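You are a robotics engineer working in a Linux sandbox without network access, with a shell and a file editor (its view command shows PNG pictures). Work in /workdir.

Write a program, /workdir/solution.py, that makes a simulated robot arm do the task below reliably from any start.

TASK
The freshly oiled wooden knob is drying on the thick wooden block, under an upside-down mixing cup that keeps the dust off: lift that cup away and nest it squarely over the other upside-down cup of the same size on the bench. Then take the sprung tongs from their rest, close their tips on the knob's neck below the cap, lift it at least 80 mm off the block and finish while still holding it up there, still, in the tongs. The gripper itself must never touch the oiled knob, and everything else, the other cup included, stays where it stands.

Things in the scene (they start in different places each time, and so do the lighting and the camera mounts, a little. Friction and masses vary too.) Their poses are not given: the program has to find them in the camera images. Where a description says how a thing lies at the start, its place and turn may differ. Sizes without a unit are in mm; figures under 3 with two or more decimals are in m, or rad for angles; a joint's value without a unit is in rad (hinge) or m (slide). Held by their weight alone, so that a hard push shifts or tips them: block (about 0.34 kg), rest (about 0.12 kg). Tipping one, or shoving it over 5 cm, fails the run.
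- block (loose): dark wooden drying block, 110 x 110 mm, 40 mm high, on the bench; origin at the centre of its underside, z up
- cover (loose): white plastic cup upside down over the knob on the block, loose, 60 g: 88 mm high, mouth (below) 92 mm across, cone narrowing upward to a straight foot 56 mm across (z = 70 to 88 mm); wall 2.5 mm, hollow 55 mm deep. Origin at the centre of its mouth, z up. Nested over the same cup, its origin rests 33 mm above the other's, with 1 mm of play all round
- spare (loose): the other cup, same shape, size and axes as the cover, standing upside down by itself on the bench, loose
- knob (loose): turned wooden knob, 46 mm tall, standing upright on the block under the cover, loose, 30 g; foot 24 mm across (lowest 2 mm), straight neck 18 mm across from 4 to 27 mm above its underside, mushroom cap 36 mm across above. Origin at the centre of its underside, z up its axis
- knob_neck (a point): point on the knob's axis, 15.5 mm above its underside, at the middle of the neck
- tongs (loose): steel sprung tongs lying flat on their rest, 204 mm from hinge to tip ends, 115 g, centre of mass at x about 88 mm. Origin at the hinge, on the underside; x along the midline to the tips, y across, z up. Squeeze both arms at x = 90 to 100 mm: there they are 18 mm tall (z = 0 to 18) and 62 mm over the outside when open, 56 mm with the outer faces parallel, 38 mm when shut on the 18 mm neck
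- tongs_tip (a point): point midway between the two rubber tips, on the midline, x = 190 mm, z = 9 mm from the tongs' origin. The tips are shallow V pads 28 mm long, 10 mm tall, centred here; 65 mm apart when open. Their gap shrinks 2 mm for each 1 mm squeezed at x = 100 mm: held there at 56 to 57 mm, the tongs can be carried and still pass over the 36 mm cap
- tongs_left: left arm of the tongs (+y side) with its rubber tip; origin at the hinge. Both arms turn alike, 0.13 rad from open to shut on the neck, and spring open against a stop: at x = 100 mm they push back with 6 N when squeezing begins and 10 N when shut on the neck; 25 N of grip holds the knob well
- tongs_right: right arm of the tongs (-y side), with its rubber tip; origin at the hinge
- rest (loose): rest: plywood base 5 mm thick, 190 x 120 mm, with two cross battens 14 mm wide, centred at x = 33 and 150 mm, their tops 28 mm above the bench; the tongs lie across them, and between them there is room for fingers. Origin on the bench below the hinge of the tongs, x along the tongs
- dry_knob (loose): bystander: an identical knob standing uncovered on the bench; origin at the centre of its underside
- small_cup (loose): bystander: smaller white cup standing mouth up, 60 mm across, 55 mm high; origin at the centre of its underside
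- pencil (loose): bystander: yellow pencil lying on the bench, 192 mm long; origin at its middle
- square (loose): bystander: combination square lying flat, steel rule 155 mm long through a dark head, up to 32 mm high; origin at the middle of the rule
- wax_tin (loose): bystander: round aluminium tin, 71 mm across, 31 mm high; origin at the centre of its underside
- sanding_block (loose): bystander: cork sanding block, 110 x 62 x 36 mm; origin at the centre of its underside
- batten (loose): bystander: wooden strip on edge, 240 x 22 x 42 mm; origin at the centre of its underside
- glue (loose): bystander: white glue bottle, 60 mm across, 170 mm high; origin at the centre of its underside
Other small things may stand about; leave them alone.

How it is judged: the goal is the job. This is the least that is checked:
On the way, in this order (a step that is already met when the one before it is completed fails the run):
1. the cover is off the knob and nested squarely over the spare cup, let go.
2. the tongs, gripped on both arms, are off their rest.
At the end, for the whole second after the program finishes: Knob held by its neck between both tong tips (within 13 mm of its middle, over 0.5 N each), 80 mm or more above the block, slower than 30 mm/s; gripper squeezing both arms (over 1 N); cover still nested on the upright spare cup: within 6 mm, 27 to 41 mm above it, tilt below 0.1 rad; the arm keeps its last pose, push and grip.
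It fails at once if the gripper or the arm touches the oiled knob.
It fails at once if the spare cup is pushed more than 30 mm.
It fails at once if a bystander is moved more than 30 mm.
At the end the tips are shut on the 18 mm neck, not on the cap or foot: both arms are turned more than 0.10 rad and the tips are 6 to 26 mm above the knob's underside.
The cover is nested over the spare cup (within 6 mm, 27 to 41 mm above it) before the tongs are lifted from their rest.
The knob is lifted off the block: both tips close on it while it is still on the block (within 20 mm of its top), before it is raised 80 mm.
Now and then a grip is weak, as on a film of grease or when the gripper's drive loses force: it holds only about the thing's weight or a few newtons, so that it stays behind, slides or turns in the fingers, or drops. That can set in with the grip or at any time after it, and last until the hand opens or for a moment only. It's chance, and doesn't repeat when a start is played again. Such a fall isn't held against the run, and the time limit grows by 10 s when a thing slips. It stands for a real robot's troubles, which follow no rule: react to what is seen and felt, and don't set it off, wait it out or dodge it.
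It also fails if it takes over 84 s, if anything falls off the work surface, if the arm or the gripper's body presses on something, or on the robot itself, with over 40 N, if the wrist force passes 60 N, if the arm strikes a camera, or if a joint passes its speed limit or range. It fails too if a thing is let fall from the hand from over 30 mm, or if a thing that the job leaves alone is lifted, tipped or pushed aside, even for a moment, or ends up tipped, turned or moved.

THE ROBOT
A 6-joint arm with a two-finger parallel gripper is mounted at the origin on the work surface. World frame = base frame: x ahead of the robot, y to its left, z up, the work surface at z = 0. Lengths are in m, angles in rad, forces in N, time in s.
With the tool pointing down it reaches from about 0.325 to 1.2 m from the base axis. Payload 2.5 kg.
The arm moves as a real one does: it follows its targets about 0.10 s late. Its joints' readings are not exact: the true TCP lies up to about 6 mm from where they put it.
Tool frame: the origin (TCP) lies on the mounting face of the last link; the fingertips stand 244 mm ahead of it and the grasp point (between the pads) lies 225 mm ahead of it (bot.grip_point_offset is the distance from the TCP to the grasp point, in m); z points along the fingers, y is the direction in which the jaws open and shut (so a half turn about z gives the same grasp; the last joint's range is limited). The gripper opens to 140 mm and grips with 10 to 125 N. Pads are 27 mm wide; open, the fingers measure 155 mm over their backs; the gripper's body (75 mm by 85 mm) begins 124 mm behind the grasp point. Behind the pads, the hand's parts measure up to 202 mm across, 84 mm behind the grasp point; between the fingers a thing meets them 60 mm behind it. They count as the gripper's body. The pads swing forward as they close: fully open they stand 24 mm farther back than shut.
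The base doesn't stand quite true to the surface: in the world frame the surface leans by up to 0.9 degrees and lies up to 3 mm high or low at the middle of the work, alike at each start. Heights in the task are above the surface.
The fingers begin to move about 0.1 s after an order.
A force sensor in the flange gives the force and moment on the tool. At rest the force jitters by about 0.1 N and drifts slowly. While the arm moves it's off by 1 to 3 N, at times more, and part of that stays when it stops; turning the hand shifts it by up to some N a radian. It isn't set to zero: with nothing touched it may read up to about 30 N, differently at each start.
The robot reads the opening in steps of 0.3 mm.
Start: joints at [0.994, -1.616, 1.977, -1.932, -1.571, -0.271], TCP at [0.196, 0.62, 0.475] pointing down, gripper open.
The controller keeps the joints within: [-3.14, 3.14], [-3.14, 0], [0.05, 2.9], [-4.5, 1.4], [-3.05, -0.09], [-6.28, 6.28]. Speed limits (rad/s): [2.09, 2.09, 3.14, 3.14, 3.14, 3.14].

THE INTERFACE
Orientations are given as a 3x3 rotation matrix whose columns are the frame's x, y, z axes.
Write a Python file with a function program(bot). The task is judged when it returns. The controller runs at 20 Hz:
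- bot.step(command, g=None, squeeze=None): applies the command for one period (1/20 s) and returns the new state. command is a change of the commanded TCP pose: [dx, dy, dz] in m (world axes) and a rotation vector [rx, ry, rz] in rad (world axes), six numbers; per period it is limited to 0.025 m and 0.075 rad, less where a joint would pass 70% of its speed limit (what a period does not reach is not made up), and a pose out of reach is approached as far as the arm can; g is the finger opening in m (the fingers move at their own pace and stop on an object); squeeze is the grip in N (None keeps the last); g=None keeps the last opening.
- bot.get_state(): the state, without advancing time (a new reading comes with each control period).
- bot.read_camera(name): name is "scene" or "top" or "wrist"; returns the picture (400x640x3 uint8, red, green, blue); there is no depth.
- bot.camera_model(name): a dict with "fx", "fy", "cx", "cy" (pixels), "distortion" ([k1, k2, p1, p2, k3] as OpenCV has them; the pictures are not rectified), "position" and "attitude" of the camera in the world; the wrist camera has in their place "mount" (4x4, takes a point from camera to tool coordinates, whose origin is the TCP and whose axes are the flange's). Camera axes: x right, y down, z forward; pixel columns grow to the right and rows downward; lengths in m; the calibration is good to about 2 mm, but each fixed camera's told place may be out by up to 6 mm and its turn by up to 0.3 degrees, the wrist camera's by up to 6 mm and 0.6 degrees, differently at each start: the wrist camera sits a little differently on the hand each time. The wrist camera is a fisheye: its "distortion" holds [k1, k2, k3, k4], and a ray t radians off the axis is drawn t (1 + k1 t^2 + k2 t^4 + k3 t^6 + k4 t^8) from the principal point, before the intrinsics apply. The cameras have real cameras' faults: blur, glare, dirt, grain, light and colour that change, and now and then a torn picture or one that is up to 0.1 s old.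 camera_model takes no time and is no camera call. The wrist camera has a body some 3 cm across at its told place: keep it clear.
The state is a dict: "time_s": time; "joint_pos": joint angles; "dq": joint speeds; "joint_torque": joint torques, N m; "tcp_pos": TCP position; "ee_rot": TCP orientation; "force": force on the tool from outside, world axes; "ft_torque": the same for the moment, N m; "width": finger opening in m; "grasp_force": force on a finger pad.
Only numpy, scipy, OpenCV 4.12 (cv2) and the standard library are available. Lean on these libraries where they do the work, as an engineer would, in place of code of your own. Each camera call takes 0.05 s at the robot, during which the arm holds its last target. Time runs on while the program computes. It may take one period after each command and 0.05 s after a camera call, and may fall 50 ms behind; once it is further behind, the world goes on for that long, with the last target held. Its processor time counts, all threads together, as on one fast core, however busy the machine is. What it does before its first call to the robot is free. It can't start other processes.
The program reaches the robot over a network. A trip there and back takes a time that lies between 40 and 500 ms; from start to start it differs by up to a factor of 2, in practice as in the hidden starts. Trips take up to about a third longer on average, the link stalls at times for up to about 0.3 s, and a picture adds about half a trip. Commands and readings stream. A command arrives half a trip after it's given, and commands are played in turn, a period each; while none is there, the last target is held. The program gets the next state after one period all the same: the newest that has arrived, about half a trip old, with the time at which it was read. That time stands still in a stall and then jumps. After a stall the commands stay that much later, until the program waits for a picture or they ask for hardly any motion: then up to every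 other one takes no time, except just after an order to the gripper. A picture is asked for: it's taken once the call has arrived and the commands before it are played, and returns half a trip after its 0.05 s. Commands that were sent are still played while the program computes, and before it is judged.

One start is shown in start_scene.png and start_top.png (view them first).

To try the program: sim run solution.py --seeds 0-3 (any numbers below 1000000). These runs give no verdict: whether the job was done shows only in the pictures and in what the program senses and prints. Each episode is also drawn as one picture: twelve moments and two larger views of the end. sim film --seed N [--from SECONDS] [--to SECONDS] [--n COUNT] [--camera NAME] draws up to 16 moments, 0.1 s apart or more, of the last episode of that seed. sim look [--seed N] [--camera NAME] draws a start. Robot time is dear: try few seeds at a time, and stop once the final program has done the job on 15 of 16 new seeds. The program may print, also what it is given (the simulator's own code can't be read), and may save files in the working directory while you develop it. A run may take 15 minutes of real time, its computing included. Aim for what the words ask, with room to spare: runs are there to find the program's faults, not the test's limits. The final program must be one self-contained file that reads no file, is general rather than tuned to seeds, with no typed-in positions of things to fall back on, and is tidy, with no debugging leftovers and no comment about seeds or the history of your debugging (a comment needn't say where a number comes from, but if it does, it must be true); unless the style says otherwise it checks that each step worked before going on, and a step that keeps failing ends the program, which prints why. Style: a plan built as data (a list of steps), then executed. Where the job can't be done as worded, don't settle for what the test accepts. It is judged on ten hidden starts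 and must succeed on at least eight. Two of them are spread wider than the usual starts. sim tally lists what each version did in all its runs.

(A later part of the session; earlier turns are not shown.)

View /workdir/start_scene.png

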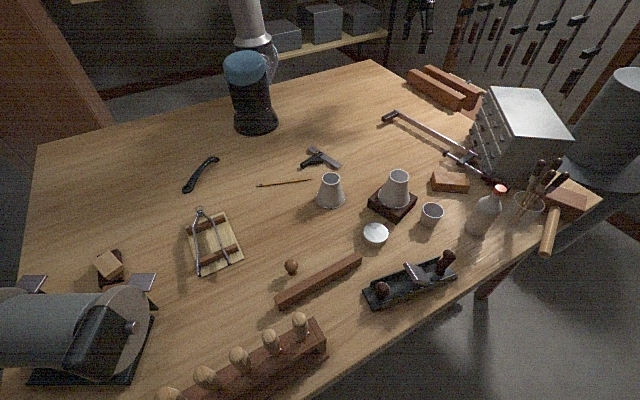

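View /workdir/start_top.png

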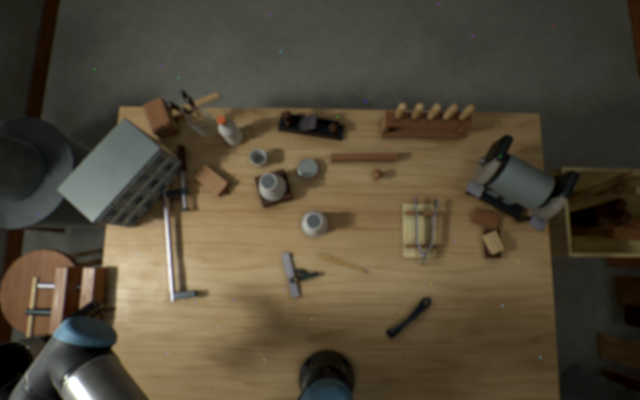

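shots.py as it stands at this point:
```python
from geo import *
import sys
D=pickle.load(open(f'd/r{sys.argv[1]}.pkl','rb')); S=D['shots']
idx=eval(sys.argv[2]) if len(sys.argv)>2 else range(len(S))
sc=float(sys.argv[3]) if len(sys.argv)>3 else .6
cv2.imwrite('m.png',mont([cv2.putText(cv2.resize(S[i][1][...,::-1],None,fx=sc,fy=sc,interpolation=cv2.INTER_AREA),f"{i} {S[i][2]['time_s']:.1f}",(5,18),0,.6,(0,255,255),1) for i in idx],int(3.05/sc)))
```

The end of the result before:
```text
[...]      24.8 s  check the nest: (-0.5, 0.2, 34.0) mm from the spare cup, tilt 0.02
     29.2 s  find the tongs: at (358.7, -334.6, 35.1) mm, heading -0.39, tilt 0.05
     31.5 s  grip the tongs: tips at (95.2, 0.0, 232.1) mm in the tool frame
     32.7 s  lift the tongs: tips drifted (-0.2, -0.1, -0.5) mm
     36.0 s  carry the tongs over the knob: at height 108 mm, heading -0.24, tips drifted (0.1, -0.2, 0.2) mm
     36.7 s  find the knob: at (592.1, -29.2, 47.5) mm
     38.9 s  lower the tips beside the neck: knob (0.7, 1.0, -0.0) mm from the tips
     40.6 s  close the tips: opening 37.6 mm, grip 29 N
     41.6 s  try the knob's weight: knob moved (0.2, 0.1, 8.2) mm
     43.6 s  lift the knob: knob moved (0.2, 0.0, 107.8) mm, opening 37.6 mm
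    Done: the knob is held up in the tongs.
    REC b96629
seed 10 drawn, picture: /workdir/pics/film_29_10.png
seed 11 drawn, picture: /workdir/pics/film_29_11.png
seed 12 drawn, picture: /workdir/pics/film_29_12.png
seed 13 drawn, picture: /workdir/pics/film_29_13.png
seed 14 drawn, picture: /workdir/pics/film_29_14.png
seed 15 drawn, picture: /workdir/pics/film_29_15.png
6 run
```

```bash
cd /workdir; cat > p_inj.py <<'E'

_program2 = program
def program(bot):
    now=dict(name=None,k=0); todo=list(FAULTS)
    def wrap(st):
        f=st.action
        def g(job): now.update(name=f.__name__,k=0); return f(job)
        g.__name__=f.__name__; setattr(Job,f.__name__,g); return st._replace(action=g)
    PLAN[:]=[wrap(s) for s in PLAN]
    class P:
        left=0
        def __getattr__(s,n): return getattr(bot,n)
        def step(s,c,g=None,q=None):
            now['k']+=1
            if todo and todo[0][0]==now['name'] and now['k']>=todo[0][1]*20:
                _,_,s.w,s.left=todo.pop(0); print('   INJECT',now['name'],bot.get_state()['time_s'])
            if s.left>0: s.left-=1; g=s.w
            return bot.step(c,g,q)
    _program2(P())
E
cat > inj.sh <<'E'
cat p_head.py p_vis.py p_act.py > solution.py; (cat solution.py p_rec.py; echo "FAULTS=$2"; cat p_inj.py) > dev.py
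sim run dev.py --seeds $1 > d/last.txt; grep -v "done$" d/last.txt
mv d/r_$(grep REC d/last.txt | awk '{print $2}').pkl d/r$1.pkl
E
bash inj.sh 20 "[('carry_cover',2.1,.07,6),('carry_tongs',2.0,.075,6)]"; bash inj.sh 21 "[('carry_cover',.6,.07,6),('lift_tongs',.2,.07,6),('try_lift',.1,.062,6)]"
```

```text
seed 20: ran (62.6 s, 1.38 s of it while the program computed)
  peaks (forces smoothed over 0.04 s; joint_speed as a share of its limit): {'wrist_N': 9.0, 'joint_speed': 0.58}
  printed:
      6.4 s  find the spare cup: at (583.3, -81.3, 4.0) mm
      9.8 s  find the cover: at (439.2, 246.0, 41.5) mm, tilt 0.02
       INJECT carry_cover 13.9417
     14.6 s  carry the cover over the spare cup: FAILED, the grip gave way
     20.4 s  find the cover: at (536.5, 24.0, 2.3) mm, tilt 0.02
     25.2 s  carry the cover over the spare cup: at height 108 mm, shifted 1.3 mm in the fingers
     29.1 s  check the nest: (0.7, 0.6, 33.7) mm from the spare cup, tilt 0.02
     32.8 s  find the tongs: at (368.0, -358.7, 33.8) mm, heading 0.23, tilt 0.03
     35.3 s  grip the tongs: tips at (95.2, 0.0, 232.0) mm in the tool frame
     36.6 s  lift the tongs: tips drifted (-0.2, -0.0, -0.5) mm
       INJECT carry_tongs 38.55
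     39.2 s  carry the tongs over the knob: FAILED, the grip gave way
     46.0 s  find the tongs: at (305.5, -82.6, 2.5) mm, heading 0.16, tilt 0.05
     48.5 s  grip the tongs: tips at (94.7, 0.0, 233.5) mm in the tool frame
     49.7 s  lift the tongs: tips drifted (-0.4, -0.0, -1.5) mm
     53.5 s  carry the tongs over the knob: at height 142 mm, heading 0.23, tips drifted (-0.3, 0.0, -1.6) mm
     54.1 s  find the knob: at (442.2, 249.7, 44.1) mm
     56.3 s  lower the tips beside the neck: knob (-0.1, 0.3, -0.0) mm from the tips
     58.2 s  close the tips: opening 37.0 mm, grip 30 N
     59.2 s  try the knob's weight: knob moved (0.3, 0.3, 7.5) mm
     61.2 s  lift the knob: knob moved (0.2, 0.3, 107.3) mm, opening 37.0 mm
    Done: the knob is held up in the tongs.
    REC cf5914
seed 20 drawn, picture: /workdir/pics/film_30_20.png
1 run
seed 21: ran (38.41 s, 0.41 s of it while the program computed)
  peaks (forces smoothed over 0.04 s; joint_speed as a share of its limit): {'wrist_N': 59.31, 'joint_speed': 0.47}
  printed:
      4.9 s  find the spare cup: at (574.5, 399.5, 1.4) mm
      8.7 s  find the cover: at (515.6, -32.7, 44.5) mm, tilt 0.02
       INJECT carry_cover 11.2583
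     11.9 s  carry the cover over the spare cup: FAILED, the grip gave way
     17.1 s  find the cover: at (521.7, -53.5, 44.4) mm, tilt 0.02
     23.5 s  carry the cover over the spare cup: at height 108 mm, shifted 11.9 mm in the fingers
     25.7 s  nest the cover and let go: FAILED, the hand bumped into something
     27.3 s  carry the cover over the spare cup: at height 108 mm, shifted 2.6 mm in the fingers
     29.4 s  nest the cover and let go: FAILED, the hand bumped into something
     31.1 s  carry the cover over the spare cup: at height 108 mm, shifted 2.1 mm in the fingers
     33.2 s  nest the cover and let go: FAILED, the hand bumped into something
     34.9 s  carry the cover over the spare cup: at height 108 mm, shifted 2.6 mm in the fingers
     37.0 s  nest the cover and let go: FAILED, the hand bumped into something
    Stopping: 'nest the cover and let go' keeps failing.
    REC b8102b
seed 21 drawn, picture: /workdir/pics/film_31_21.png
1 run
```

```bash
cd /workdir; python3 shots.py 21 "range(4,24)"; sim film --seed 21 --from 10.5 --to 26 --n 16 --camera scene
```

View /workdir/m.png

```text
picture: /workdir/pics/part_0_21.png
Traceback (most recent call last):
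  File "/workdir/shots.py", line 6, in <module>
    cv2.imwrite('m.png',mont([cv2.putText(cv2.resize(S[i][1][...,::-1],None,fx=sc,fy=sc,interpolation=cv2.INTER_AREA),f"{i} {S[i][2]['time_s']:.1f}",(5,18),0,.6,(0,255,255),1) for i in idx],int(3.05/sc)))
                                                     ~^^^
IndexError: list index out of range
```

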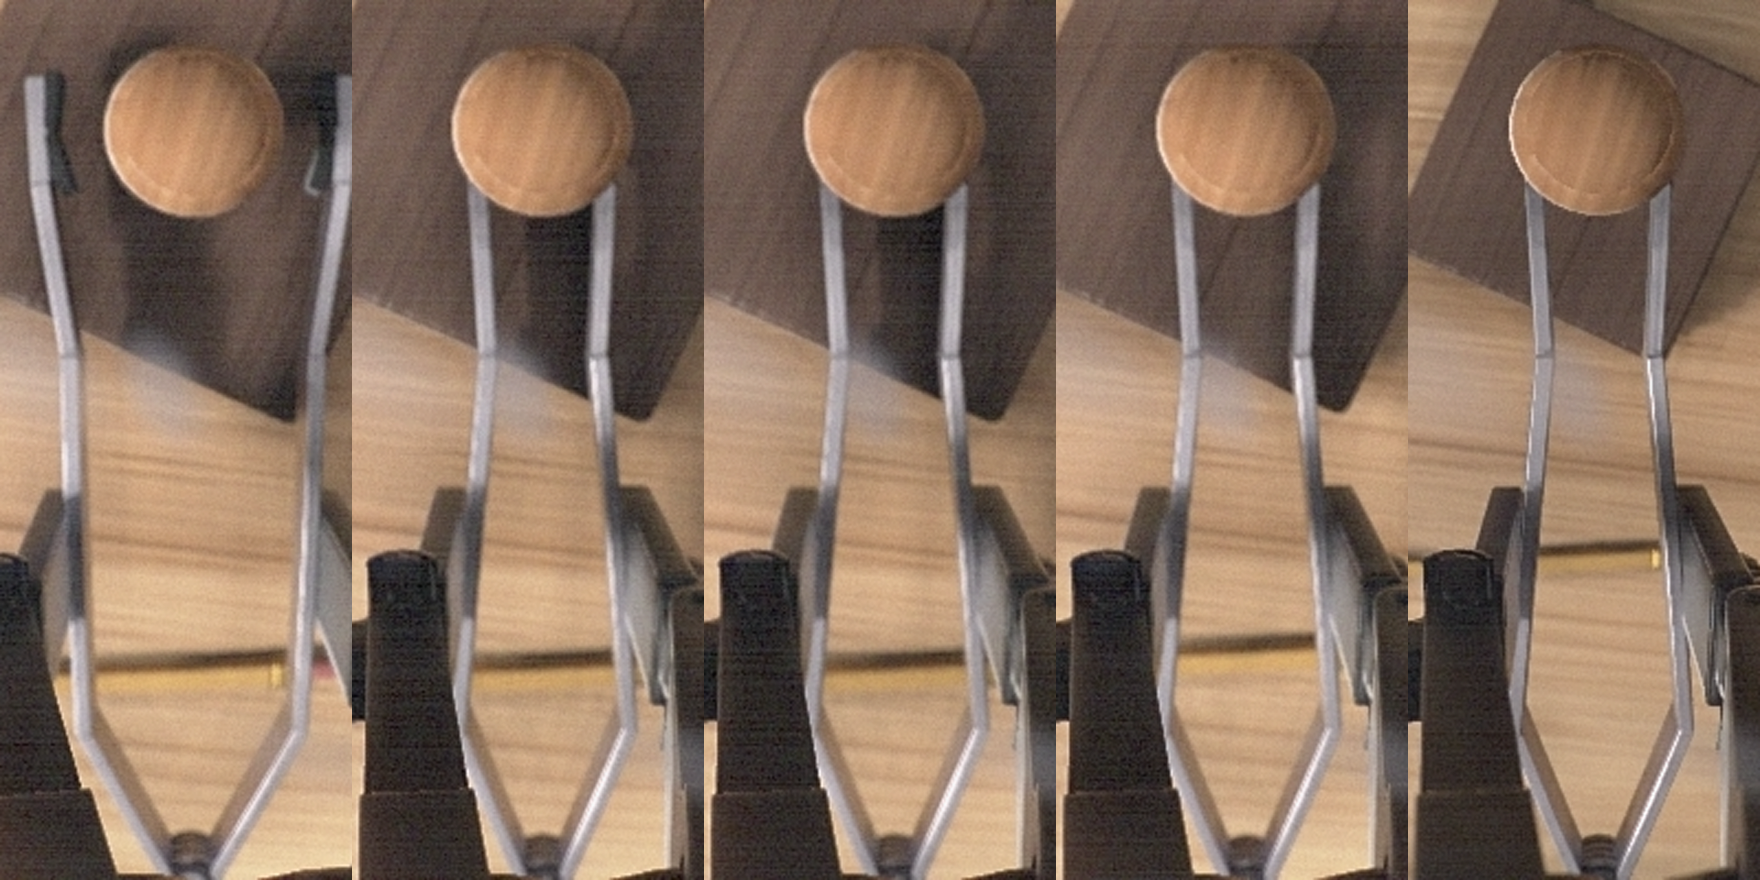

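```bash
cd /workdir; python3 shots.py 21 "range(4,19)"
```

View /workdir/m.png

View /workdir/pics/part_0_21.png

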